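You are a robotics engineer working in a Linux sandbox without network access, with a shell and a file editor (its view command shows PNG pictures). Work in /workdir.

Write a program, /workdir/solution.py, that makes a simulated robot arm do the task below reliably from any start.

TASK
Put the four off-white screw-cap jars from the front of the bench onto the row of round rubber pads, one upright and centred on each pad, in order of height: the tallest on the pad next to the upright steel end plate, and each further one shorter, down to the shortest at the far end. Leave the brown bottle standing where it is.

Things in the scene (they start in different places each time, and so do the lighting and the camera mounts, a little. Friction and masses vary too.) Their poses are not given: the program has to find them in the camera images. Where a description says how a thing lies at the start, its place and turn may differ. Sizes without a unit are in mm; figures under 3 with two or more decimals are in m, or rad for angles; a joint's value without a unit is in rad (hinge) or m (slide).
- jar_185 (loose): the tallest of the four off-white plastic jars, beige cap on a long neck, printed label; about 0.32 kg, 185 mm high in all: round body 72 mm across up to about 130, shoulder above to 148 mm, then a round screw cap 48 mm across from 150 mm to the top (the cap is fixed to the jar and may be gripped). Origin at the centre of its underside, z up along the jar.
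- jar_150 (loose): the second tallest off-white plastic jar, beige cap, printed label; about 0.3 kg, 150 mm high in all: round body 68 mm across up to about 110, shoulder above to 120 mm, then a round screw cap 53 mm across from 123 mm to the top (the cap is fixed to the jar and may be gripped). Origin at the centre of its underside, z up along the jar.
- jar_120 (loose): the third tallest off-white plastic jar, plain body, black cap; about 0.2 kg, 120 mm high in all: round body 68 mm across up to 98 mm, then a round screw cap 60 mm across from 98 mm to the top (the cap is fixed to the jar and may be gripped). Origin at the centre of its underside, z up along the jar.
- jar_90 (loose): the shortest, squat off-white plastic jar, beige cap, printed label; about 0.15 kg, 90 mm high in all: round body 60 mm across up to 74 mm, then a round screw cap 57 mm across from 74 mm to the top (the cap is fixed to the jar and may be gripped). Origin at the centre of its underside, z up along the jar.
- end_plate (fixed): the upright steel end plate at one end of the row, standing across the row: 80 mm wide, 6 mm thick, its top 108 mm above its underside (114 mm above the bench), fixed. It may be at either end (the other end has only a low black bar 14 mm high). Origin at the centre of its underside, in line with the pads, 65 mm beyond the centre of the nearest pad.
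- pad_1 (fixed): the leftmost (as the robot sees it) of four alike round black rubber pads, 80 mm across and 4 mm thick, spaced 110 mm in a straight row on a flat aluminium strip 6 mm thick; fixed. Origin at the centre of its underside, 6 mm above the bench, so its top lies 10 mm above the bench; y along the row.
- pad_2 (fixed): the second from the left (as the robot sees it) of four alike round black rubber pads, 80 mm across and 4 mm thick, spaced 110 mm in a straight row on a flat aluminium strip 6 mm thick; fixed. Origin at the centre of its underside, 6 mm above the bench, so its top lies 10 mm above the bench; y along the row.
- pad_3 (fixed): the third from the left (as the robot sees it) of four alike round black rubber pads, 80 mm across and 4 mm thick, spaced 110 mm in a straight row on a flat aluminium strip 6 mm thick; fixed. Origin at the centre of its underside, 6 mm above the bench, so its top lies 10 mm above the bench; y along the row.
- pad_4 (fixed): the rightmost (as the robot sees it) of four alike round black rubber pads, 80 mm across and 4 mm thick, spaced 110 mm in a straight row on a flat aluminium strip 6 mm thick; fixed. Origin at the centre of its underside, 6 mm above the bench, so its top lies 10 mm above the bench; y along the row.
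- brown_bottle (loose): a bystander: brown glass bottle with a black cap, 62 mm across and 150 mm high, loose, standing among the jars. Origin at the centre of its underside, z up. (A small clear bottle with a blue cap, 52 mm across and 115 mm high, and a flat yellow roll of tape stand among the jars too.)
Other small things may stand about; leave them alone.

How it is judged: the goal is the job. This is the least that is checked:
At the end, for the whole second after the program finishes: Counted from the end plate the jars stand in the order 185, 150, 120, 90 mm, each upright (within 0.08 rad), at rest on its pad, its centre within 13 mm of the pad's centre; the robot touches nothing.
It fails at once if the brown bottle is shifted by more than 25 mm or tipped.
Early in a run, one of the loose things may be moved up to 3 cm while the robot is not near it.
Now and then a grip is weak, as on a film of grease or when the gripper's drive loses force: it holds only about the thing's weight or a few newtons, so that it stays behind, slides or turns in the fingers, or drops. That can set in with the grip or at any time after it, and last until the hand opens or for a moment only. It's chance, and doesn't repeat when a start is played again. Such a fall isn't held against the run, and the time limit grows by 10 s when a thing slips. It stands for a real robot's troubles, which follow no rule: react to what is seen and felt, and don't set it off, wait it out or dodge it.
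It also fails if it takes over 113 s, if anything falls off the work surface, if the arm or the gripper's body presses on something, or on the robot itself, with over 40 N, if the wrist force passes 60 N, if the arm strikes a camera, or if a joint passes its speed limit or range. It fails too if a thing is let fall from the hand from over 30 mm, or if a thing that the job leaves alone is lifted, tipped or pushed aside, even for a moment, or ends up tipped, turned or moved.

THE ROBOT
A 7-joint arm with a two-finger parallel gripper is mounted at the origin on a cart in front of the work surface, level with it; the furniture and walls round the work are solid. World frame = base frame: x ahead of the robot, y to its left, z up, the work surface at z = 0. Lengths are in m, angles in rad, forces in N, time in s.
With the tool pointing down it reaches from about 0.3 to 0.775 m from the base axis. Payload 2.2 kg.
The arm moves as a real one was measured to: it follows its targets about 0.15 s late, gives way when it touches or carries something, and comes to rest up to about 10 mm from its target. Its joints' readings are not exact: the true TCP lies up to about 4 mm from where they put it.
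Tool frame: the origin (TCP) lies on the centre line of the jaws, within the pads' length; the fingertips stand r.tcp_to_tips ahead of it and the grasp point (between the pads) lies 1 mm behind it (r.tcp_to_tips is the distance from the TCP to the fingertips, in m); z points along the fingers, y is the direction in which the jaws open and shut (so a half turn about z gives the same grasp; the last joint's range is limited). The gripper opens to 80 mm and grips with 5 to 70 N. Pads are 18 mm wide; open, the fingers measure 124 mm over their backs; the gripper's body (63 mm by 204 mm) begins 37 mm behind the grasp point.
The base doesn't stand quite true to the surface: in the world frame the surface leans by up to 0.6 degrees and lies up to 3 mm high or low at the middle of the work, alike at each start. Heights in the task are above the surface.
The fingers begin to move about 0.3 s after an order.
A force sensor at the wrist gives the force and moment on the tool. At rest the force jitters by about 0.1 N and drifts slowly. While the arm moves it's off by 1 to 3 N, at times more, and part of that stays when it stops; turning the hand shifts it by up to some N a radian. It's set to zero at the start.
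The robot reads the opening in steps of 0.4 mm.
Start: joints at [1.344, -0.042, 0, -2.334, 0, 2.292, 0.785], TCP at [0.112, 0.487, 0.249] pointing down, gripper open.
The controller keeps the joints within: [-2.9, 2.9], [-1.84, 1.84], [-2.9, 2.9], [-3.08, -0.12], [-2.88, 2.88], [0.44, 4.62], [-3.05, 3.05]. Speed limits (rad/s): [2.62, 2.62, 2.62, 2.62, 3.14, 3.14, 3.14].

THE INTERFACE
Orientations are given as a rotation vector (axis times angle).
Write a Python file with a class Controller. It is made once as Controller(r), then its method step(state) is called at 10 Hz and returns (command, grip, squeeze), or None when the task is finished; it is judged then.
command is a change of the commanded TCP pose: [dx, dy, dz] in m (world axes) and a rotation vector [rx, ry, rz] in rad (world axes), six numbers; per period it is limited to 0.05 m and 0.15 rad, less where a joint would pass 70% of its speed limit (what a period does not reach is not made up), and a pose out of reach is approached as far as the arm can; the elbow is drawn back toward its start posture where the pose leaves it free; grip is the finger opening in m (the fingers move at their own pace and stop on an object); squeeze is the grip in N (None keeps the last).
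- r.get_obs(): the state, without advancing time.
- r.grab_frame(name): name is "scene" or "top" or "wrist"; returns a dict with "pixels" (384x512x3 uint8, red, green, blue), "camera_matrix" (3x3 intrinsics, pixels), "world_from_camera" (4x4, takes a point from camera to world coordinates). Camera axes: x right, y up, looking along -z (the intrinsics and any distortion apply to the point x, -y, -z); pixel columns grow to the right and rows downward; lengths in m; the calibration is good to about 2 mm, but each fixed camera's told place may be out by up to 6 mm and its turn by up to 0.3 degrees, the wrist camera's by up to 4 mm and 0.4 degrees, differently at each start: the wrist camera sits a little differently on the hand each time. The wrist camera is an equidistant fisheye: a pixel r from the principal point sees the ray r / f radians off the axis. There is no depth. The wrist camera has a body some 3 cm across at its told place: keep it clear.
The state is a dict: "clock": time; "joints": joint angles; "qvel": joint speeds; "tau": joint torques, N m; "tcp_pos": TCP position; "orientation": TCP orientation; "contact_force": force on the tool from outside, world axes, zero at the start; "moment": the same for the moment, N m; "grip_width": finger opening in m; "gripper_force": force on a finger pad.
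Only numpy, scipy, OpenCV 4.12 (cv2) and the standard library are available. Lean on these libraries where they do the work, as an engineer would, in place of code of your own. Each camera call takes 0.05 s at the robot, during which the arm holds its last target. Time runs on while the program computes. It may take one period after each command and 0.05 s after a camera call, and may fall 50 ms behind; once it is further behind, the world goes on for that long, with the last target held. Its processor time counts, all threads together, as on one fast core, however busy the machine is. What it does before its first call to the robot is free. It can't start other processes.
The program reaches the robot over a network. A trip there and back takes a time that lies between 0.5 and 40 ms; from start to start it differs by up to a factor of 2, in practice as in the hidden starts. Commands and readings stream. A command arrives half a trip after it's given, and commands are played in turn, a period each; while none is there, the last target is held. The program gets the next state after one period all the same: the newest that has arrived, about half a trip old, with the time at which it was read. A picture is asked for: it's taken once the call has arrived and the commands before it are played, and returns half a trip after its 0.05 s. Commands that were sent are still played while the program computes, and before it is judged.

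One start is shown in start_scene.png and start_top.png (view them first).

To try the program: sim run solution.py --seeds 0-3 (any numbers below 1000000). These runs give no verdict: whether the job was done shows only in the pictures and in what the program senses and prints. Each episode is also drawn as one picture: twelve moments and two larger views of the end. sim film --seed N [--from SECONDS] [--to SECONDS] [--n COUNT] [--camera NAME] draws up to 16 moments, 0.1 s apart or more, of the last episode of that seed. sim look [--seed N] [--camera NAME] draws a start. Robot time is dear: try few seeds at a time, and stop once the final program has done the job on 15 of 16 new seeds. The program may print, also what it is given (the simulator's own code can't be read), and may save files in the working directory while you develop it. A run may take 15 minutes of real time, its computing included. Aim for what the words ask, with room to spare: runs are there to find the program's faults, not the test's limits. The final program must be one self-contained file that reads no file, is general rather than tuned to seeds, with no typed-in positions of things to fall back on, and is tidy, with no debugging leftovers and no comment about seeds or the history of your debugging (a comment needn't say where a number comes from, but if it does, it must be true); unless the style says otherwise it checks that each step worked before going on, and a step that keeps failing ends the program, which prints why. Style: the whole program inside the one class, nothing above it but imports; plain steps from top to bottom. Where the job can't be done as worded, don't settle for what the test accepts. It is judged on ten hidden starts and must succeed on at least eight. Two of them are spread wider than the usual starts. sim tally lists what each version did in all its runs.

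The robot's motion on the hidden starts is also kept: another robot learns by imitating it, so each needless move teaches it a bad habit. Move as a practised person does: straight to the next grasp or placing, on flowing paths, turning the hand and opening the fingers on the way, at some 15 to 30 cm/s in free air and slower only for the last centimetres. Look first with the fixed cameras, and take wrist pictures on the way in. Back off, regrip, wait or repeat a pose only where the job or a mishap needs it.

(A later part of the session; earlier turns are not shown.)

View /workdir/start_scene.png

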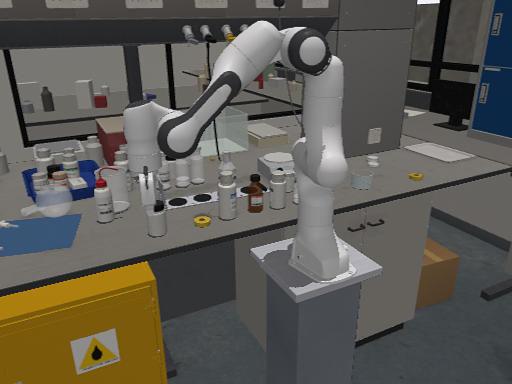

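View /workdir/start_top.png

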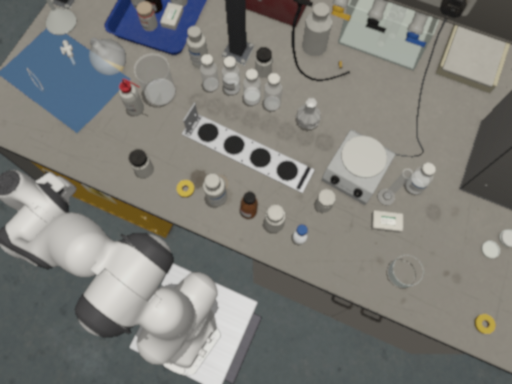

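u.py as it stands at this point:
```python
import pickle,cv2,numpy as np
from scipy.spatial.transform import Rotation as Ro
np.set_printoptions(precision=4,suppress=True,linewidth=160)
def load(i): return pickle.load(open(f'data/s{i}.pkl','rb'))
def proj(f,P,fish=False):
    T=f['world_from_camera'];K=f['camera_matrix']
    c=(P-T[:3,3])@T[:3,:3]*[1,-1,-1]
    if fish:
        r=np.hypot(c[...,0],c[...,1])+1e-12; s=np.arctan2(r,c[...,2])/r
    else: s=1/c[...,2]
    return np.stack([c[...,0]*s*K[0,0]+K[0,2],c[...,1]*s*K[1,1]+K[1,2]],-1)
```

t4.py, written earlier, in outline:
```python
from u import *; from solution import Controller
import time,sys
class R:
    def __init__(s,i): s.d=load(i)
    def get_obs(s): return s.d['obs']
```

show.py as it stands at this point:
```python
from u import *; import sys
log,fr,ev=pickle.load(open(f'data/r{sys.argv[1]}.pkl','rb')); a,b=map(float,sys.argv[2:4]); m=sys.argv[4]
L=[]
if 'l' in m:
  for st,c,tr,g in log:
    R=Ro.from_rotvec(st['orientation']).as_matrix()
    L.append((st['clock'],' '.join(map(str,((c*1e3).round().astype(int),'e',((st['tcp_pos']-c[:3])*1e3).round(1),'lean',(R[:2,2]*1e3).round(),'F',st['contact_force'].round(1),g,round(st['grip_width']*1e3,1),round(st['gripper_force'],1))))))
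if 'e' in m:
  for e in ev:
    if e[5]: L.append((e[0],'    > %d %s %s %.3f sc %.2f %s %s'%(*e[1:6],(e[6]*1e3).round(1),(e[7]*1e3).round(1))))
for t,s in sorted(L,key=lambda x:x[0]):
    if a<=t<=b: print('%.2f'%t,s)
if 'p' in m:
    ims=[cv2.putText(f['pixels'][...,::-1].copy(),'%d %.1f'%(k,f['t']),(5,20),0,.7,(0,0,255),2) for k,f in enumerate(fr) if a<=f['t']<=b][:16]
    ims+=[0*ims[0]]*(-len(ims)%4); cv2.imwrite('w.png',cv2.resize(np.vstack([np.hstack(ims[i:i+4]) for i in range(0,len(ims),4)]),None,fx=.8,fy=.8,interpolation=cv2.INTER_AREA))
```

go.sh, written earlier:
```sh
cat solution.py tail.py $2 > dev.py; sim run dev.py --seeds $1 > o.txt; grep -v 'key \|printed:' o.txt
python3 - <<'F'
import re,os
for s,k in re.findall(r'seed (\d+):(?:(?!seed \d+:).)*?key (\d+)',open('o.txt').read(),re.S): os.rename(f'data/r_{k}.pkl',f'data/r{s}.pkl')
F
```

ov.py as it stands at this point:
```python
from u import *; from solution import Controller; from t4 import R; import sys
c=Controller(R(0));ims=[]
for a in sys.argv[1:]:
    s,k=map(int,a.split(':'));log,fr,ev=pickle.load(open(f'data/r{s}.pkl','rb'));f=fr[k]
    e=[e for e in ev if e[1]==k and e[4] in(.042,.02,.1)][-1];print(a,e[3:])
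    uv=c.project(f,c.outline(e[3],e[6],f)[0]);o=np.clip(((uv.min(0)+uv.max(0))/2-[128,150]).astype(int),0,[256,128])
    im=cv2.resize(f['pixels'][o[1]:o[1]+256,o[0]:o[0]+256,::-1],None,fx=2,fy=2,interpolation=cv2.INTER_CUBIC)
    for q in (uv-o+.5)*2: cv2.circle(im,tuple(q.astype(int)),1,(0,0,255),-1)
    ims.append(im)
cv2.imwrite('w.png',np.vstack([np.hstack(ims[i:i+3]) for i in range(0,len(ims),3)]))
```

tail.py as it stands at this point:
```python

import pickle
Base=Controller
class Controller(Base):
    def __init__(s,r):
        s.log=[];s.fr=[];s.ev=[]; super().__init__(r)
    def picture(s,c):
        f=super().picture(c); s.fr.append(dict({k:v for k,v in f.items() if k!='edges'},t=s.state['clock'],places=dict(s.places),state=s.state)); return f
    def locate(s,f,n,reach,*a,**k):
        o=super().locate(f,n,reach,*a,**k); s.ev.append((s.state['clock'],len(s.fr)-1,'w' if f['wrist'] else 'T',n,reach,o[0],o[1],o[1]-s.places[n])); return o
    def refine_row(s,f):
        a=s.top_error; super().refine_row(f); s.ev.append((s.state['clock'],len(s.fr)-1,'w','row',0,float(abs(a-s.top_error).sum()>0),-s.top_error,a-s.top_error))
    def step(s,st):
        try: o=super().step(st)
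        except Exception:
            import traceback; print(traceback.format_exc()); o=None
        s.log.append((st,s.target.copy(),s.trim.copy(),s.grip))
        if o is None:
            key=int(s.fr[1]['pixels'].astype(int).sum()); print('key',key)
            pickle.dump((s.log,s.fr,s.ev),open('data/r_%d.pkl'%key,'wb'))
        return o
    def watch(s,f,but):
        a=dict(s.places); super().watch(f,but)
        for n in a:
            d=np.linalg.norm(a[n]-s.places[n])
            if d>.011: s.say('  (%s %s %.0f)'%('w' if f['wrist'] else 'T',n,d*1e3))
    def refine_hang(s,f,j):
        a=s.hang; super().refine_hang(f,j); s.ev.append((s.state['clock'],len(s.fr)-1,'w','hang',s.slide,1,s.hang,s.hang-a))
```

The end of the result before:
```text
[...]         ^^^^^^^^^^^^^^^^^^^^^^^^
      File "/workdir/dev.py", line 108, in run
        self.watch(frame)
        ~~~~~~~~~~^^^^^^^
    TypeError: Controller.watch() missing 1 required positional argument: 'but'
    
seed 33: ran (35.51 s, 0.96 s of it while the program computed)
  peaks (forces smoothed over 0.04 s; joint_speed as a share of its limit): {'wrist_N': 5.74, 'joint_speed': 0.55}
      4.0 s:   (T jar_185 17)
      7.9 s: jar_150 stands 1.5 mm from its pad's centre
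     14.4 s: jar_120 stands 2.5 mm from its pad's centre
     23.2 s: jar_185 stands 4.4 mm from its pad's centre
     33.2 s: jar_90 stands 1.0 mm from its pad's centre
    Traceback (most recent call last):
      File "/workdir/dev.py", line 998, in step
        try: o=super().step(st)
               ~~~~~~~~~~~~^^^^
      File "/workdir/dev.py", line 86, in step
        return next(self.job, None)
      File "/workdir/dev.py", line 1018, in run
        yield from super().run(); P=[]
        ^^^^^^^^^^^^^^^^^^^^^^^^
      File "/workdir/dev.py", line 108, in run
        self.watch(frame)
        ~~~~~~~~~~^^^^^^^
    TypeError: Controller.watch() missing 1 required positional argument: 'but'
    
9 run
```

```bash
cd /workdir; sed -i 's/def watch(s,f,but):/def watch(s,f,but=None):/' tail.py; sh go.sh 34-39 rest.py | grep -v 'drawn'
cat > clr.py <<'E'
from u import *; from solution import Controller; from t4 import R; import sys
for s in range(25,40):
    c=Controller(R(s));c.calibrate_wrist_camera();c.survey();log,fr,ev=pickle.load(open(f'data/r{s}.pkl','rb'));m=[(1,),(1,)];dips=[];pf=0
    for st,t,tr,g in log[1:]:
        pl=[f for f in fr[3:] if f['t']>=st['clock']-.01] or [fr[-1]];pl=pl[0]['places'];Rm=Ro.from_rotvec(st['orientation']).as_matrix();p=np.r_[st['tcp_pos'],np.arctan2(Rm[1,0],Rm[0,0])]
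        j={.0296:'jar_185',.033:'jar_150',.04:'jar_120',.037:'jar_90'}.get(round(g,4));near=min(c.JARS,key=lambda n:np.hypot(*(pl[n]-p[:3])[:2]))
        but=j or (near if np.hypot(*(pl[near]-p[:3])[:2])<.012 else None)
        gaps,h=c.gaps(p,c.laden_hand(j) if j else c.HAND,c.cylinders(pl,but));d=np.maximum(gaps,p[2]-h);k=int(bool(j));m[k]=min(m[k],(round(float(d.min()),3),round(st['clock'],1),*map(int,np.unravel_index(d.argmin(),d.shape))))
        if pf>37 and 1<st['gripper_force']<33 and pg<.07: dips.append((round(st['clock'],1),round(st['gripper_force'])))
        pf=st['gripper_force'];pg=g
    Q=np.array([l[0]['joints'] for l in log]);print(s,m,dips,'q7',Q[:,6].min().round(2),Q[:,6].max().round(2),'q4',Q[:,3].min().round(2))
E
python3 clr.py; sed -n 1,420p solution.py
```

```text
seed 34: ran (36.69 s, 0.97 s of it while the program computed)
  peaks (forces smoothed over 0.04 s; joint_speed as a share of its limit): {'wrist_N': 5.29, 'joint_speed': 0.36}
      5.0 s:   (T jar_150 14)
      9.8 s: jar_90 stands 0.8 mm from its pad's centre
     18.4 s: jar_185 stands 1.5 mm from its pad's centre
     26.4 s: jar_150 stands 1.4 mm from its pad's centre
     33.1 s: jar_120 stands 1.7 mm from its pad's centre
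     34.0 s: all four jars are on their pads
    rest jar_120 [[0.0, 0.0], [0.0, 0.3], [0.0, 0.0], [0.0, 0.3], [0.0, 0.0], [0.0, 0.0], [0.0, 0.0]]
seed 35: ran (39.19 s, 0.85 s of it while the program computed)
  peaks (forces smoothed over 0.04 s; joint_speed as a share of its limit): {'wrist_N': 5.25, 'joint_speed': 0.53}
      8.0 s:   (T jar_120 26)
      8.5 s: jar_150 stands 2.1 mm from its pad's centre
     15.0 s: jar_120 stands 1.1 mm from its pad's centre
     19.5 s: jar_90 is slipping
     20.8 s: jar_90 stands 252.0 mm from its pad's centre
     26.2 s: jar_90 stands 2.1 mm from its pad's centre
     35.6 s: jar_185 stands 1.2 mm from its pad's centre
     36.5 s: all four jars are on their pads
    rest jar_185 [[0.0, 0.0], [0.0, 0.0], [0.0, 0.0], [0.0, 0.0], [0.0, 0.0], [0.0, 0.0], [0.0, 0.0]]
seed 36: ran (34.68 s, 0.78 s of it while the program computed)
  peaks (forces smoothed over 0.04 s; joint_speed as a share of its limit): {'wrist_N': 5.07, 'joint_speed': 0.38}
      7.8 s: jar_90 stands 7.9 mm from its pad's centre
     15.0 s: jar_185 stands 1.7 mm from its pad's centre
     21.8 s: jar_150 stands 0.8 mm from its pad's centre
     31.2 s: jar_120 stands 1.2 mm from its pad's centre
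     32.0 s: all four jars are on their pads
    rest jar_120 [[-0.3, 0.0], [-0.3, 0.0], [0.0, 0.3], [-0.3, 0.0], [-0.3, 0.0], [0.0, 0.0], [0.0, 0.0]]
seed 37: ran (34.71 s, 0.94 s of it while the program computed)
  peaks (forces smoothed over 0.04 s; joint_speed as a share of its limit): {'wrist_N': 11.69, 'joint_speed': 0.45}
      8.2 s: jar_185 stands 1.7 mm from its pad's centre
     15.2 s: jar_90 stands 1.8 mm from its pad's centre
     24.7 s: jar_150 stands 1.2 mm from its pad's centre
     31.1 s: jar_120 stands 0.9 mm from its pad's centre
     32.0 s: all four jars are on their pads
    rest jar_120 [[0.0, 0.3], [0.3, -0.1], [0.3, 0.0], [0.0, 0.0], [0.3, 0.2], [0.3, 0.0], [0.0, 0.0]]
seed 38: ran (37.96 s, 0.79 s of it while the program computed)
  peaks (forces smoothed over 0.04 s; joint_speed as a share of its limit): {'wrist_N': 5.02, 'joint_speed': 0.5}
      2.7 s:   (w tape 11)
      9.4 s: jar_185 stands 0.5 mm from its pad's centre
     16.6 s: jar_90 stands 1.8 mm from its pad's centre
     25.0 s: jar_120 stands 2.3 mm from its pad's centre
     34.3 s: jar_150 stands 1.9 mm from its pad's centre
     35.2 s: all four jars are on their pads
    rest jar_150 [[0.3, -0.3], [-1.2, 0.5], [0.3, -0.3], [-1.5, 0.8], [0.3, -0.3], [-1.1, 0.5], [0.0, 0.0]]
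seed 39: ran (34.73 s, 0.99 s of it while the program computed)
  peaks (forces smoothed over 0.04 s; joint_speed as a share of its limit): {'wrist_N': 5.78, 'joint_speed': 0.37}
      4.2 s:   (T jar_150 21)
      7.8 s: jar_90 stands 1.8 mm from its pad's centre
     14.6 s: jar_120 stands 2.1 mm from its pad's centre
     22.6 s: jar_150 stands 2.6 mm from its pad's centre
     31.1 s: jar_185 stands 0.9 mm from its pad's centre
     32.0 s: all four jars are on their pads
    rest jar_185 [[-0.3, 0.0], [-0.3, 0.0], [0.0, 0.0], [-0.3, 0.0], [-0.3, 0.3], [-0.3, 0.2], [0.0, 0.0]]
6 run
25 [(0.008, 26.1, 3, 0), (0.006, 27.5, 3, 0)] [] q7 -0.51 2.6 q4 -2.68
26 [(0.027, 16.3, 6, 8), (0.017, 22.9, 8, 18)] [(4.3, 26)] q7 -2.32 0.79 q4 -2.48
27 [(0.029, 30.8, 5, 8), (0.022, 13.8, 8, 13)] [] q7 -2.52 0.79 q4 -2.64
28 [(0.025, 31.6, 3, 8), (0.013, 22.4, 8, 14)] [] q7 -2.4 0.79 q4 -2.77
29 [(0.026, 34.9, 5, 8), (0.013, 26.6, 8, 14)] [(5.0, 17), (6.6, 13), (22.5, 8)] q7 -0.9 0.79 q4 -2.62
30 [(0.029, 11.6, 0, 9), (0.02, 15.9, 8, 14)] [] q7 -1.88 0.79 q4 -2.8
31 [(0.029, 9.7, 0, 7), (0.007, 21.0, 8, 13)] [] q7 -2.36 0.79 q4 -2.77
32 [(0.009, 29.4, 1, 9), (0.01, 8.0, 8, 17)] [] q7 -2.54 0.79 q4 -2.63
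33 [(0.021, 13.8, 7, 9), (0.018, 19.4, 8, 16)] [] q7 -0.93 1.96 q4 -2.66
34 [(0.025, 25.8, 5, 8), (0.013, 5.2, 7, 3)] [] q7 -1.07 0.79 q4 -2.82
35 [(0.021, 14.5, 7, 9), (0.017, 34.3, 8, 14)] [(19.5, 23)] q7 -0.34 2.38 q4 -2.37
36 [(0.027, 16.2, 1, 9), (0.017, 6.5, 8, 17)] [] q7 -1.18 0.79 q4 -2.57
37 [(0.016, 11.1, 3, 3), (0.01, 11.2, 3, 3)] [] q7 -2.48 0.79 q4 -2.54
38 [(0.02, 33.8, 2, 8), (0.006, 7.6, 8, 13)] [] q7 -2.26 0.79 q4 -2.47
39 [(0.032, 17.6, 0, 3), (0.017, 28.7, 8, 13)] [] q7 -2.43 0.79 q4 -2.5
import itertools

import cv2
import numpy as np
from scipy import ndimage
from scipy.spatial import ConvexHull
from scipy.spatial.transform import Rotation


class Controller:
    """Stands four jars on the row of pads, the tallest next to the end plate.

    The fixed cameras find the row and the things, and the wrist camera refines
    each goal on the way in. Jars are gripped from above and carried low, round
    the other things where there is room. A hand pose is (x, y, z, yaw) with the
    tool pointing down; the place of a thing is the centre of its underside.
    """

    # Body radius, top of body, top of shoulder, cap radius, foot of cap, height.
    SHAPES = {
        "jar_185": (0.036, 0.135, 0.148, 0.0248, 0.149, 0.185),
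        "jar_150": (0.034, 0.110, 0.120, 0.0265, 0.123, 0.150),
        "jar_120": (0.034, 0.090, 0.098, 0.0300, 0.098, 0.120),
        "jar_90": (0.030, 0.065, 0.074, 0.0285, 0.074, 0.090),
        "brown bottle": (0.031, 0.094, 0.125, 0.0190, 0.127, 0.150),
        "clear bottle": (0.026, 0.075, 0.092, 0.0180, 0.095, 0.115),
        "tape": (0.032, 0.010, 0.010, 0.0320, 0.010, 0.020),
    }
    JARS = ("jar_185", "jar_150", "jar_120", "jar_90")
    # Height of the TCP above the underside of the jar it grips.
    GRIP_HEIGHT = {"jar_185": 0.163, "jar_150": 0.135, "jar_120": 0.109, "jar_90": 0.066}
    WEIGHT = {"jar_185": 3.1, "jar_150": 2.9, "jar_120": 2.0, "jar_90": 1.5}
    # The hand as discs: tool x, tool y, radius, height of the underside above the TCP.
    HAND = (
        [(0.0, y, 0.016, -0.008) for y in (-0.047, 0.047)]
        + [(0.0, y, 0.036, 0.038) for y in (-0.07, -0.035, 0.0, 0.035, 0.07)]
        + [(0.079, -0.021, 0.024, 0.062)]
    )
    # Edges of an open finger's black tip that the wrist camera sees, in the tool frame.
    FINGERTIP = (
        ((0.0062, 0.0403, 0.0061), (0.0062, 0.0500, 0.0061)),
        ((0.0062, 0.0500, 0.0061), (0.0062, 0.0500, -0.009)),
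        ((0.0062, 0.0488, -0.009), (-0.011, 0.0488, -0.009)),
        ((-0.011, 0.0488, -0.009), (-0.011, 0.0403, -0.009)),
    )
    # The arm's links: modified Denavit-Hartenberg a, d and quarter turns of twist.
    LINKS = ((0, 0.333, 0), (0, 0, -1), (0, 0.316, 1), (0.0825, 0, 1), (-0.0825, 0.384, -1),
             (0, 0, 1), (0.088, 0, 1))
    # Friction and stiffness of the arm, fitted to its recorded motion.
    JOINT_FRICTION = np.array([0.5, 1.2, 0.9, 0.95, 1.7, 1.65, 0.6])
    JOINT_STIFFNESS = np.diag([66, 50, 83, 41, 58, 41, 17])
    TOOL_STIFFNESS = np.diag([530, 530, 530, 12, 12, 12])
    PAD_OFFSETS = (np.arange(4) - 1.5) * 0.11
    PAD_RADIUS, PAD_TOP = 0.04, 0.01
    ROW_END = 0.23  # from the middle of the row to the end plate or the bar
    CENTRED = 0.008  # a jar further than this from its pad's centre is placed again
    CELL = 0.003  # pixel size of the plan view
    SURE = 0.4  # least outline score that counts as seen
    OPEN, SQUEEZE = 0.08, 40.0
    PERIOD, LAG = 0.1, 0.18
    SPEED, ACCELERATION, TURN_RATE = 0.28, 0.6, 1.2
    TRIES = 6

    def __init__(self, r):
        self.r = r
        self.state = r.get_obs()
        heading = self.tool_pose()[:2, 0]
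        self.target = np.r_[self.state["tcp_pos"], np.arctan2(heading[1], heading[0])]
        self.history = [np.r_[self.state["clock"], self.target[:3]]]
        self.trim = np.zeros(6)  # commanded pose less target pose
        self.drift = np.zeros(6)  # the part of the trim that comes from feedback
        self.turning = np.zeros(7)  # which way each joint last turned, -1 to 1
        self.load = 0.0
        self.hang = np.zeros(3)  # the held jar's place in the tool frame
        self.grip = self.OPEN
        self.slide = 0.0  # how far it has slid down in the fingers
        self.places = {}
        self.refined = set()  # things whose place the wrist camera has measured
        self.top_error = np.zeros(3)
        self.wrist_error = np.zeros(3)
        self.job = self.run()

    def step(self, state):
        self.state = state
        try:
            return next(self.job, None)
        except RuntimeError as reason:
            print(f"Stopped: {reason}.")
            return None

    # ------------------------------------------------------------------ the job

    def run(self):
        self.calibrate_wrist_camera()
        self.survey()
        order = self.choose_order()
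        tries = dict.fromkeys(order, 0)
        while left := [jar for jar in order if not self.on_pad(jar)]:
            jar = left[0]
            tries[jar] += 1
            if tries[jar] > self.TRIES:
                raise RuntimeError(f"{jar} is not on its pad after {self.TRIES} tries")
            yield from self.move_jar(jar)
            if all(map(self.on_pad, order)):
                yield from self.move_straight(self.target + [0, 0, 0.08, 0])
                frame = self.picture("wrist")
                self.refine_row(frame)
                self.watch(frame)
                self.watch(self.picture("top"))
        self.say("all four jars are on their pads")

    def move_jar(self, jar):
        """One try at putting the jar on its pad; it always ends with the hand open."""
        if not (yield from self.reach_for(jar)):
            return
        if not (yield from self.close_on(jar)):
            return
        floor = self.pads[jar][2]
        if not (yield from self.carry(jar)):
            self.say(f"{jar} is slipping")
            floor -= self.PAD_TOP
        if (yield from self.set_down(jar, floor)):
            yield from self.let_go(jar)
        else:
            self.say(f"{jar} slipped out of the hand")
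            yield from self.find_again(jar)

    def reach_for(self, jar):
        """Brings the open fingers round the jar's top, taking pictures on the way in."""
        _, _, _, cap, _, height = self.SHAPES[jar]
        depth = height - self.GRIP_HEIGHT[jar] + self.r.tcp_to_tips
        goal = self.pose_for(jar, self.places[jar], self.target[3])
        if np.linalg.norm(goal - self.target) < 0.018:
            yield from self.move_straight(goal)
            return (yield from self.line_up(goal, 0.004))

        yaw = self.choose_yaws(jar, self.places, self.target[3])[1]
        goal = self.pose_for(jar, self.places[jar], yaw)
        path = self.timed(self.route(self.target, goal, self.obstacles(self.places)))
        shift, seen = np.zeros(4), False
        for to_go, needed in ((0.09, True), (0.04, False), (0.004, True)):
            if needed or not seen:
                yield from self.follow(path, shift, until=depth + to_go)
                frame = self.picture("wrist")
                self.refine_row(frame)
                self.watch(frame, but=jar)
                self.stand(jar)
                seen = self.refine_jar(frame, jar, 0.042, deep=True)
                shift = self.pose_for(jar, self.places[jar], yaw) - goal
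        if not seen:
            self.say(f"{jar} is not where it was")
            yield from self.find_again(jar)
            return False
        if self.on_pad(jar):
            return False
        if self.room(goal + shift, self.cylinders(self.places, jar)) < 0.003:
            self.say(f"no room for the hand at {jar}")
            return False
        if not (yield from self.line_up(goal + shift, self.OPEN / 2 - cap - 0.004)):
            return False
        if not (yield from self.follow(path, shift, until=0.003, check=self.unhindered)):
            self.say(f"the fingers met something at {jar}")
            yield from self.find_again(jar)
            return False
        if not (yield from self.line_up(goal + shift, 0.004)):
            return False
        self.grip = self.shut_width(jar)
        return (yield from self.follow(path, shift))

    def close_on(self, jar):
        """Grips the jar and checks the grip; looks over the bench while the fingers close."""
        self.grip = self.shut_width(jar)
        yield self.command(self.target)
        self.watch(self.picture("top"), but=jar)
        for _ in range(8):
            yield self.command(self.target, touching=True)
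            if self.firm():
                break
        if not self.holds(jar):
            self.say(f"the fingers did not close on {jar}")
            yield from self.find_again(jar)
            return False
        frame = self.picture("wrist")
        self.refine_jar(frame, jar, 0.016)
        self.grasp_frame, self.grasp_place = frame, self.places[jar]
        tool = frame["world_from_camera"] @ self.camera_from_tool
        hang = np.linalg.solve(tool, np.r_[self.grasp_place, 1])[:3]
        if abs(hang[0]) > 0.008 or not self.firm():
            self.say(f"the grip on {jar} is {'off centre' if self.firm() else 'weak'}")
            yield from self.let_go(jar)
            return False
        self.hang, self.slide, self.load = hang, 0.0, self.WEIGHT[jar]
        return True

    def carry(self, jar):
        """Takes the jar to just above its pad; False if it slips and the carry is broken off."""
        def may_go_on():
            slipping = self.slide > 0.004 or not self.firm()
            return self.holds(jar) and not (slipping and self.bench_is_free(jar))

        yaw = self.choose_yaws(jar, self.places, self.target[3], gripped=True)[2]
        goal = self.pose_over_pad(jar, yaw)
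        corners = self.route(self.target, goal, self.obstacles(self.places, jar), jar)
        path = self.timed(corners, lift=True)
        shift = np.zeros(4)
        for to_go in (self.length(path) - 0.034, 0.03):
            if not (yield from self.follow(path, shift, until=to_go, check=may_go_on)):
                return False
            frame = self.picture("wrist")
            self.refine_hang(frame, jar)
            if not may_go_on():
                return False
            self.refine_row(frame)
            shift = self.pose_over_pad(jar, yaw) - goal
        if (yield from self.follow(path, shift, check=lambda: self.hangs_free(jar))):
            yield from self.line_up(self.pads[jar], 0.004)
        return self.holds(jar)

    def set_down(self, jar, floor):
        """Lowers the jar until the wrist feels it stand; False if it has left the hand."""
        if self.holds(jar) and self.target[2] - self.hang[2] > floor + 0.008:
            low = np.r_[self.target[:2], floor + 0.002 + self.hang[2], self.target[3]]
            yield from self.move_straight(low, check=lambda: self.hangs_free(jar))
        hanging = self.state["contact_force"][2]
        for _ in range(20):
            if not self.holds(jar):
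                return False
            height = self.working_point()[2] - floor
            felt = self.state["contact_force"][2] > hanging + 2.5 and height < 0.012
            # Weak fingers feel little: they would slide on down the standing jar.
            if felt or not self.unhindered() or height < (-0.01 if self.firm() else 0.004):
                return True
            yield self.command(self.target - [0, 0, 0.0018, 0])
        raise RuntimeError(f"felt nothing under {jar}")

    def let_go(self, jar):
        """Stops pressing down, opens the hand and measures where the jar stands."""
        self.grip, self.load, self.drift[2] = self.OPEN, 0.0, 0.0
        resting = np.r_[self.target[:2], self.state["tcp_pos"][2], self.target[3]]
        self.turning = np.zeros(7)
        yield self.command(resting, touching=True)
        self.watch(self.picture("top"), but=jar)
        yield from self.open_fingers()
        frame = self.picture("wrist")
        self.refine_row(frame)
        if not self.refine_released(frame, jar):
            yield from self.find_again(jar)
        self.say(f"{jar} stands {1000 * self.off_centre(jar):.1f} mm from its pad's centre")

    def find_again(self, jar):
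        """Opens the hand and looks from above for a jar that is not where it should be."""
        self.grip = self.OPEN
        rise = max(0.0, self.state["tcp_pos"][2] - self.target[2])
        yield self.command(self.target + [0, 0, rise, 0], touching=True)
        yield from self.open_fingers()
        self.stand(jar)
        above = np.r_[self.places[jar] + [0, 0, self.SHAPES[jar][5] + 0.07], self.target[3]]
        corners = self.route(self.target, above, self.obstacles(self.places))[:-1]
        corners[1:, 2] = np.maximum(corners[1:, 2], above[2])
        yield from self.follow(self.timed(corners))
        frame = self.picture("wrist")
        for pad in self.pads.values():  # from straight above, a pad's rim could pass for a jar
            rim = self.project(frame, self.circle(pad, self.PAD_RADIUS, 48)[0])
            cv2.polylines(frame["edges"], [np.int32(rim.round())], True, (0, 0), 9)
        if not self.refine_jar(frame, jar, 0.1, deep=True):
            raise RuntimeError(f"{jar} is not seen standing; it may have fallen over")

    def stand(self, jar):
        """Takes the jar to be standing on whatever is under its last place."""
        spot = self.places[jar][:2]
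        below_pads = 0.0 if self.on_strip(spot, 0.0) else self.PAD_TOP
        self.places[jar] = np.r_[spot, self.pads[jar][2] - below_pads]

    def open_fingers(self):
        self.grip, self.load, self.hang = self.OPEN, 0.0, np.zeros(3)
        for _ in range(20):
            if self.state["grip_width"] > self.OPEN - 0.008:
                return
            yield self.command(self.target, touching=True)
        raise RuntimeError("the fingers do not open")

    def holds(self, jar):
        """Whether the fingers press at the jar's width; a carried jar's place follows the hand."""
        body, _, _, cap, _, _ = self.SHAPES[jar]
        width, force = self.state["grip_width"], self.state["gripper_force"]
        held = force > 0.5 and 2 * cap - 0.008 < width < 2 * body + 0.004
        if held and self.load:
            self.places[jar] = self.working_point()
        return held

    def hangs_free(self, jar):
        return self.holds(jar) and self.unhindered()

    def firm(self):
        return self.state["gripper_force"] > 0.82 * self.SQUEEZE

    def shut_width(self, jar):
        return 2 * self.SHAPES[jar][3] - 0.02

    def bench_is_free(self, jar):
        """Whether the held jar could be stood on the bench right below."""
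        pose = np.r_[self.target[:2], self.GRIP_HEIGHT[jar], self.target[3]]
        gaps, heights = self.gaps(pose, self.laden_hand(jar), self.cylinders(self.places, jar))
        clear = np.maximum(gaps, pose[2] - heights).min() > 0.012
        return clear and not self.on_strip(pose[:2], self.SHAPES[jar][0] + 0.003)

    def unhindered(self):
        return self.state["contact_force"][2] < 6

    def on_pad(self, name):
        return name in self.JARS and self.off_centre(name) <= self.CENTRED

    def off_centre(self, jar):
        return np.linalg.norm((self.places[jar] - self.pads[jar])[:2])

    def pose_for(self, jar, place, yaw):
        return np.r_[place + [0, 0, self.GRIP_HEIGHT[jar]], yaw]

    def pose_over_pad(self, jar, yaw):
        """The pose in which the jar, as it hangs in the hand, is just above its pad."""
        down = Rotation.from_euler("xz", [np.pi, yaw])
        return np.r_[self.pads[jar] + [0, 0, 0.004] - down.apply(self.hang), yaw]

    def say(self, text):
        print(f"{self.state['clock']:5.1f} s: {text}")

    # ------------------------------------------------------------------ moving

    def tool_pose(self):
        pose = np.eye(4)
        pose[:3, :3] = Rotation.from_rotvec(self.state["orientation"]).as_matrix()
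        pose[:3, 3] = self.state["tcp_pos"]
        return pose

    def working_point(self):
        """The underside of the held jar, or the TCP if the hand is empty."""
        return (self.tool_pose() @ np.r_[self.hang, 1])[:3]

    def jacobian(self):
        turn, origin, columns = np.eye(3), np.zeros(3), []
        for (a, d, twist), angle in zip(self.LINKS, self.state["joints"]):
            origin = origin + a * turn[:, 0]
            turn = turn @ Rotation.from_euler("XZ", [twist * np.pi / 2, angle]).as_matrix()
            origin = origin + d * turn[:, 2]
            columns.append(np.r_[np.cross(turn[:, 2], self.state["tcp_pos"] - origin), turn[:, 2]])
        return np.transpose(columns)

    def command(self, target, touching=False):
        """One period's order, trimmed for friction, load and the error seen.

        While the hand or the jar touches down, the error in height is left alone.
        """
        if np.linalg.norm(self.state["contact_force"]) > 35:
            raise RuntimeError("the hand ran into something")
        now, last = self.state["clock"], self.target[:3]
        change = np.r_[target[:3] - last, 0, 0, target[3] - self.target[3]]
        jacobian = self.jacobian()
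        inverse = np.linalg.pinv(jacobian)
        elbow_swing = (np.eye(7) - inverse @ jacobian) @ self.state["qvel"] * self.PERIOD
        turn = elbow_swing + (0.0 if touching else inverse @ change)
        self.turning = np.clip(self.turning + turn / 0.005, -1, 1)

        times, *axes = np.transpose(self.history)
        due = np.array([np.interp(now - self.LAG, times, axis) for axis in axes])
        ahead, pointing = last - due, self.tool_pose()[:3, 2]
        error = due - self.state["tcp_pos"] - self.hang[2] * (pointing - [0, 0, -1])
        error -= ahead * (error @ ahead) / (ahead @ ahead + 0.008**2)
        if touching:
            error[2] = 0.0
        fading = max(0.3, 1 - 10 * np.linalg.norm(ahead))
        drift = fading * self.drift + 0.25 * np.r_[error, np.cross(pointing, [0, 0, -1])]
        limit = np.repeat([0.012, 0.05], 3)
        self.drift = np.clip(drift, -limit, limit)

        torque = 0.8 * (self.JOINT_FRICTION * self.turning + jacobian[2] * self.load)
        stiffness = self.JOINT_STIFFNESS + jacobian.T @ self.TOOL_STIFFNESS @ jacobian
        trim = self.drift + jacobian @ np.linalg.solve(stiffness, torque)
        change += trim - self.trim
        self.history = self.history[-10:] + [np.r_[max(now, self.history[-1][0]), last],
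                                             np.r_[now + self.PERIOD, target[:3]]]
        self.target, self.trim = np.array(target), trim
        return change, self.grip, self.SQUEEZE

    def follow(self, path, shift=0.0, until=-1.0, check=None):
        """Plays and uses up a path until this far from its end, easing over to path + shift.

        The path's first pose is the one last played. Returns False as soon as the check fails.
        """
        while len(path) > 1 and self.length(path[1:]) > until:
            offset = self.target - path.pop(0)
            wanted = shift - offset
            offset += wanted * min(1.0, 0.006 / (np.linalg.norm(wanted) + 1e-9))
            yield self.command(path[0] + offset)
            if check and not check():
                return False
        return True

    def line_up(self, goal, tolerance):
        """Keeps this height until the working point is over the goal, if it is not yet."""
        for _ in range(15):
            if np.linalg.norm(goal[:2] - self.working_point()[:2]) < tolerance:
                return True
            if not self.unhindered():
                break
            down = Rotation.from_euler("xz", [np.pi, self.target[3]])
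            nudge = np.clip((goal[:3] - down.apply(self.hang) - self.target[:3])[:2], -0.006, 0.006)
            yield self.command(self.target + np.r_[nudge, 0, 0])
        self.say("the hand does not come into line with its goal")
        return False

    def move_straight(self, goal, check=None):
        yield from self.follow(self.timed(np.array([self.target, goal])), check=check)

    @staticmethod
    def length(path):
        return np.linalg.norm(np.diff(path, axis=0)[:, :3], axis=1).sum()

    def timed(self, corners, lift=False):
        """Rounds a polyline of poses and samples it once a period within the speed limits."""
        metric = [1, 1, 1, 0.05]
```

```bash
cd /workdir; python3 show.py 36 3.9 8 le | grep -v ' T ' | cut -c1-140;  python3 show.py 38 33 34.5 le | grep -v ' T ' | cut -c1-130; python3 show.py 38 26 34 e | grep 'hang\|0.016'; python3 - <<'E'
from u import *
r=[]
for s in(38,39):
    fr=pickle.load(open(f'data/r{s}.pkl','rb'))[1]
    r.append(np.hstack([fr[-1]['pixels'][...,::-1]]+[np.clip(cv2.absdiff(fr[k]['pixels'],fr[k-1]['pixels']).astype(int)*6,0,255).astype('u1') for k in(-1,-2)]))
fr=pickle.load(open('data/r36.pkl','rb'))[1];r.append(np.hstack([fr[k]['pixels'][...,::-1] for k in(6,8,10)]))
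cv2.imwrite('w.png',np.vstack(r))
E
```

View /workdir/w.png

```text
3.99 [ 419  316   67 1744] e [ 0.2  0.9 -0.8] lean [-1. -1.] F [0.3 0.1 0.5] 0.037000000000000005 68.4 0.0
4.09 [ 419  316   67 1744] e [ 0.6  1.4 -0.5] lean [0. 0.] F [ 0.8  0.6 -0.8] 0.037000000000000005 58.6 17.6
4.19 [ 419  316   70 1744] e [ 0.5  1.6 -3.3] lean [0. 0.] F [ 0.6  0.  -0.4] 0.037000000000000005 58.2 40.0
4.19     > 6 w jar_90 0.016 sc 0.72 [420.7 314.8   1.3] [ 1.2 -0.8  0. ]
4.36 [ 420  316   77 1744] e [  0.5   1.6 -10. ] lean [-0.  1.] F [-0.4 -0.1  1.6] 0.037000000000000005 58.2 40.0
4.46 [ 420  316   85 1744] e [  0.8   1.7 -17.9] lean [0. 2.] F [ 0.4  0.3 -2.3] 0.037000000000000005 58.2 40.0
4.56 [ 420  316   95 1744] e [  1.7   1.7 -25.6] lean [3. 3.] F [ 0.1 -0.  -3.7] 0.037000000000000005 58.2 40.0
4.66 [ 423  317  104 1744] e [  0.1   0.5 -29.4] lean [4. 3.] F [ 1.7  0.1 -3.4] 0.037000000000000005 58.2 40.0
4.66     > 7 w hang 0.000 sc 1.00 [-2.5  0.3 65.5] [0. 0. 0.]
4.83 [ 429  321  110 1744] e [ -4.7  -2.2 -18.1] lean [2. 3.] F [ 0.1  0.2 -1.9] 0.037000000000000005 58.2 40.0
4.92 [ 440  326  112 1744] e [-15.7  -8.2 -12.4] lean [0. 3.] F [ 0.1 -0.4 -1. ] 0.037000000000000005 58.2 40.0
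5.03 [ 456  334  112 1744] e [-30.  -14.9  -5.6] lean [-0.  3.] F [-0.7 -0.6 -2.2] 0.037000000000000005 58.2 40.0
5.12 [ 475  340  112 1744] e [-44.2 -18.8   0.6] lean [0. 4.] F [-1.3 -0.2 -2.3] 0.037000000000000005 58.2 40.0
5.22 [ 500  345  112 1744] e [-58.9 -18.9   6.1] lean [2. 6.] F [ 0.2 -0.2 -1.4] 0.037000000000000005 58.2 40.0
5.33 [ 527  346  112 1744] e [-70.4 -13.7   9. ] lean [4. 9.] F [-0.6  0.9 -1. ] 0.037000000000000005 58.2 40.0
5.42 [ 553  342  112 1744] e [-75.8  -3.9   8.6] lean [6. 9.] F [-0.1 -0.5 -1.6] 0.037000000000000005 58.2 40.0
5.53 [ 577  332  112 1744] e [-74.2   8.1   6. ] lean [7. 6.] F [ 1.4  0.1 -3.2] 0.037000000000000005 58.2 40.0
5.62 [ 596  321  112 1744] e [-65.2  17.9   2.7] lean [7. 2.] F [ 2.5  2.  -1.1] 0.037000000000000005 58.2 40.0
5.72 [ 610  310  112 1744] e [-52.6  23.    0.1] lean [ 6. -2.] F [ 1.9  1.5 -2.3] 0.037000000000000005 58.2 40.0
5.83 [ 621  299  112 1744] e [-40.   23.7  -1.1] lean [ 4. -5.] F [ 1.1  1.6 -3.7] 0.037000000000000005 58.2 40.0
5.92 [ 630  290  112 1744] e [-30.   21.9  -0.7] lean [ 1. -5.] F [ 0.4 -0.8 -2.8] 0.037000000000000005 58.2 40.0
6.03 [ 638  282  110 1744] e [-22.9  19.7   1.8] lean [-2. -4.] F [ 0.6 -0.1 -2.1] 0.037000000000000005 58.2 40.0
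6.12 [ 642  276  105 1744] e [-17.   16.3   7.5] lean [-4. -3.] F [ 1.4 -0.5 -1.4] 0.037000000000000005 58.2 40.0
6.12     > 8 w hang 0.000 sc 1.00 [-2.5  0.3 65.5] [0. 0. 0.]
6.30 [ 644  274   98 1744] e [-7.2  6.9 13.4] lean [-6. -2.] F [ 1.4 -0.3 -1.6] 0.037000000000000005 58.2 40.0
6.40 [ 645  273   92 1744] e [-5.5  5.4 17.1] lean [-7. -1.] F [-0.7  0.1 -1.8] 0.037000000000000005 58.2 40.0
6.50 [ 645  273   86 1744] e [-4.7  3.3 17. ] lean [-11.  -2.] F [ 0.5  0.9 -0.6] 0.037000000000000005 58.2 40.0
6.60 [ 645  273   82 1744] e [-3.5  1.4 13.5] lean [-10.  -2.] F [ 0.2  0.3 -2. ] 0.037000000000000005 58.2 40.0
6.70 [ 645  273   80 1744] e [-2.5  0.5  7.8] lean [-8. -0.] F [-0.1 -0.5 -2. ] 0.037000000000000005 58.2 40.0
6.80 [ 645  273   78 1744] e [-1.5  0.5  3.9] lean [-6.  1.] F [ 0.1  0.  -2. ] 0.037000000000000005 58.2 40.0
6.90 [ 645  273   76 1744] e [-0.7  0.8  2.6] lean [-3.  0.] F [ 0.  -0.2 -2.6] 0.037000000000000005 58.2 40.0
7.00 [ 645  273   74 1744] e [0.  1.2 4.1] lean [-1. -1.] F [-0.2  0.8 -2.2] 0.037000000000000005 58.2 40.0
7.10 [ 645  273   72 1744] e [0.3 1.1 5.7] lean [ 0. -2.] F [-0.  -0.1 -2. ] 0.037000000000000005 58.2 40.0
7.20 [ 645  273   78 1744] e [0.4 0.9 0. ] lean [ 1. -3.] F [-1.3 -0.   1.3] 0.08 58.2 40.0
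7.30 [ 645  273   78 1744] e [ 0.3  0.9 -0.1] lean [ 0. -2.] F [-1.5 -0.   3. ] 0.08 58.2 40.0
7.47 [ 645  273   78 1744] e [ 0.5  0.8 -0. ] lean [-1.  1.] F [-2.9 -0.5  4.1] 0.08 58.2 40.0
7.57 [ 645  273   78 1744] e [ 0.5  0.8 -0.1] lean [-1.  2.] F [ 0.2  0.2 -0.1] 0.08 60.5 0.0
7.67 [ 645  273   78 1744] e [ 0.7  0.4 -0.1] lean [-1.  1.] F [ 0.3 -0.1 -0.6] 0.08 68.8 0.0
7.77 [ 645  273   81 1744] e [ 0.8  0.  -3. ] lean [-1.  0.] F [ 0.2 -0.1 -0.2] 0.08 77.9 0.0
7.77     > 10 w row 0.000 sc 1.00 [ 7.9 -0.5  0.8] [ 7.9 -0.5  0.8]
7.77     > 10 w jar_90 0.020 sc 0.67 [645.6 270.8  10.8] [-8.3 -0.2  0. ]
7.94 [ 645  273   89 1744] e [  0.8   0.  -11.6] lean [-0. -1.] F [ 0.3  0.4 -0.5] 0.08 79.8 0.0
33.05 [ 682   21  147 2144] e [-0.6 -0.5  5.1] lean [-12.   5.] F [-0.5  0.4 -5.3] 0.033 52.2 40.0
33.15 [ 682   21  146 2144] e [ 0.4 -0.9  2.3] lean [-10.   6.] F [ 0.6 -0.2 -4.9] 0.033 52.2 40.0
33.25 [ 682   21  144 2144] e [ 1.1 -1.3  2.4] lean [-7.  5.] F [ 0.2 -0.5 -4.6] 0.033 52.2 40.0
33.35 [ 682   21  142 2144] e [ 1.7 -1.5  4. ] lean [-5.  5.] F [ 0.1 -0.2 -4.4] 0.033 52.2 40.0
33.45 [ 682   21  140 2144] e [ 2.1 -1.3  5.6] lean [-3.  3.] F [ 0.2 -0.  -4.1] 0.033 52.2 40.0
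33.55 [ 682   21  138 2144] e [ 2.3 -1.   6.3] lean [-2.  2.] F [ 0.3 -0.5 -4.2] 0.033 52.2 40.0
33.65 [ 682   21  137 2144] e [ 2.3 -0.8  6.2] lean [-2.  1.] F [ 0.2 -0.3 -4.4] 0.033 52.2 40.0
33.75 [ 682   21  142 2144] e [ 2.6 -1.4  0. ] lean [-1. -0.] F [-0.7 -0.  -1. ] 0.08 52.2 40.0
33.85 [ 682   21  142 2144] e [ 2.6 -1.5 -0.1] lean [-1. -0.] F [-1.3 -0.7  2.2] 0.08 52.2 40.0
34.02 [ 682   21  142 2144] e [ 2.6 -0.9 -0.1] lean [-1. -4.] F [-1.4 -0.9  3.5] 0.08 52.2 40.0
34.12 [ 682   21  142 2144] e [ 2.5 -0.8 -0.1] lean [-1. -6.] F [-0.1 -1.1 -0. ] 0.08 54.4 0.4
34.23 [ 682   21  142 2144] e [ 1.8  0.1 -0.9] lean [-3. -5.] F [-0.3 -0.2 -0.7] 0.08 62.7 0.0
34.33 [ 682   21  145 2144] e [ 1.2  0.8 -4.1] lean [-4. -1.] F [-0.  -0.2 -0. ] 0.08 72.6 0.0
34.33     > 34 w row 0.000 sc 1.00 [-2.4 -8.1  2.1] [0.  0.3 0. ]
34.33     > 34 w jar_150 0.020 sc 0.61 [684.4  19.5  12.1] [-1.2  0.3  0. ]
29.30     > 30 w jar_150 0.016 sc 0.69 [ 401.6 -373.1   -3.1] [0.9 2.  0. ]
29.78     > 31 w hang 0.000 sc 1.00 [ -0.7   0.5 133.2] [-1.4  0.   0. ]
32.37     > 32 w hang 0.000 sc 1.00 [ -0.6   0.6 133.2] [ 0.1  0.1 -0. ]
```

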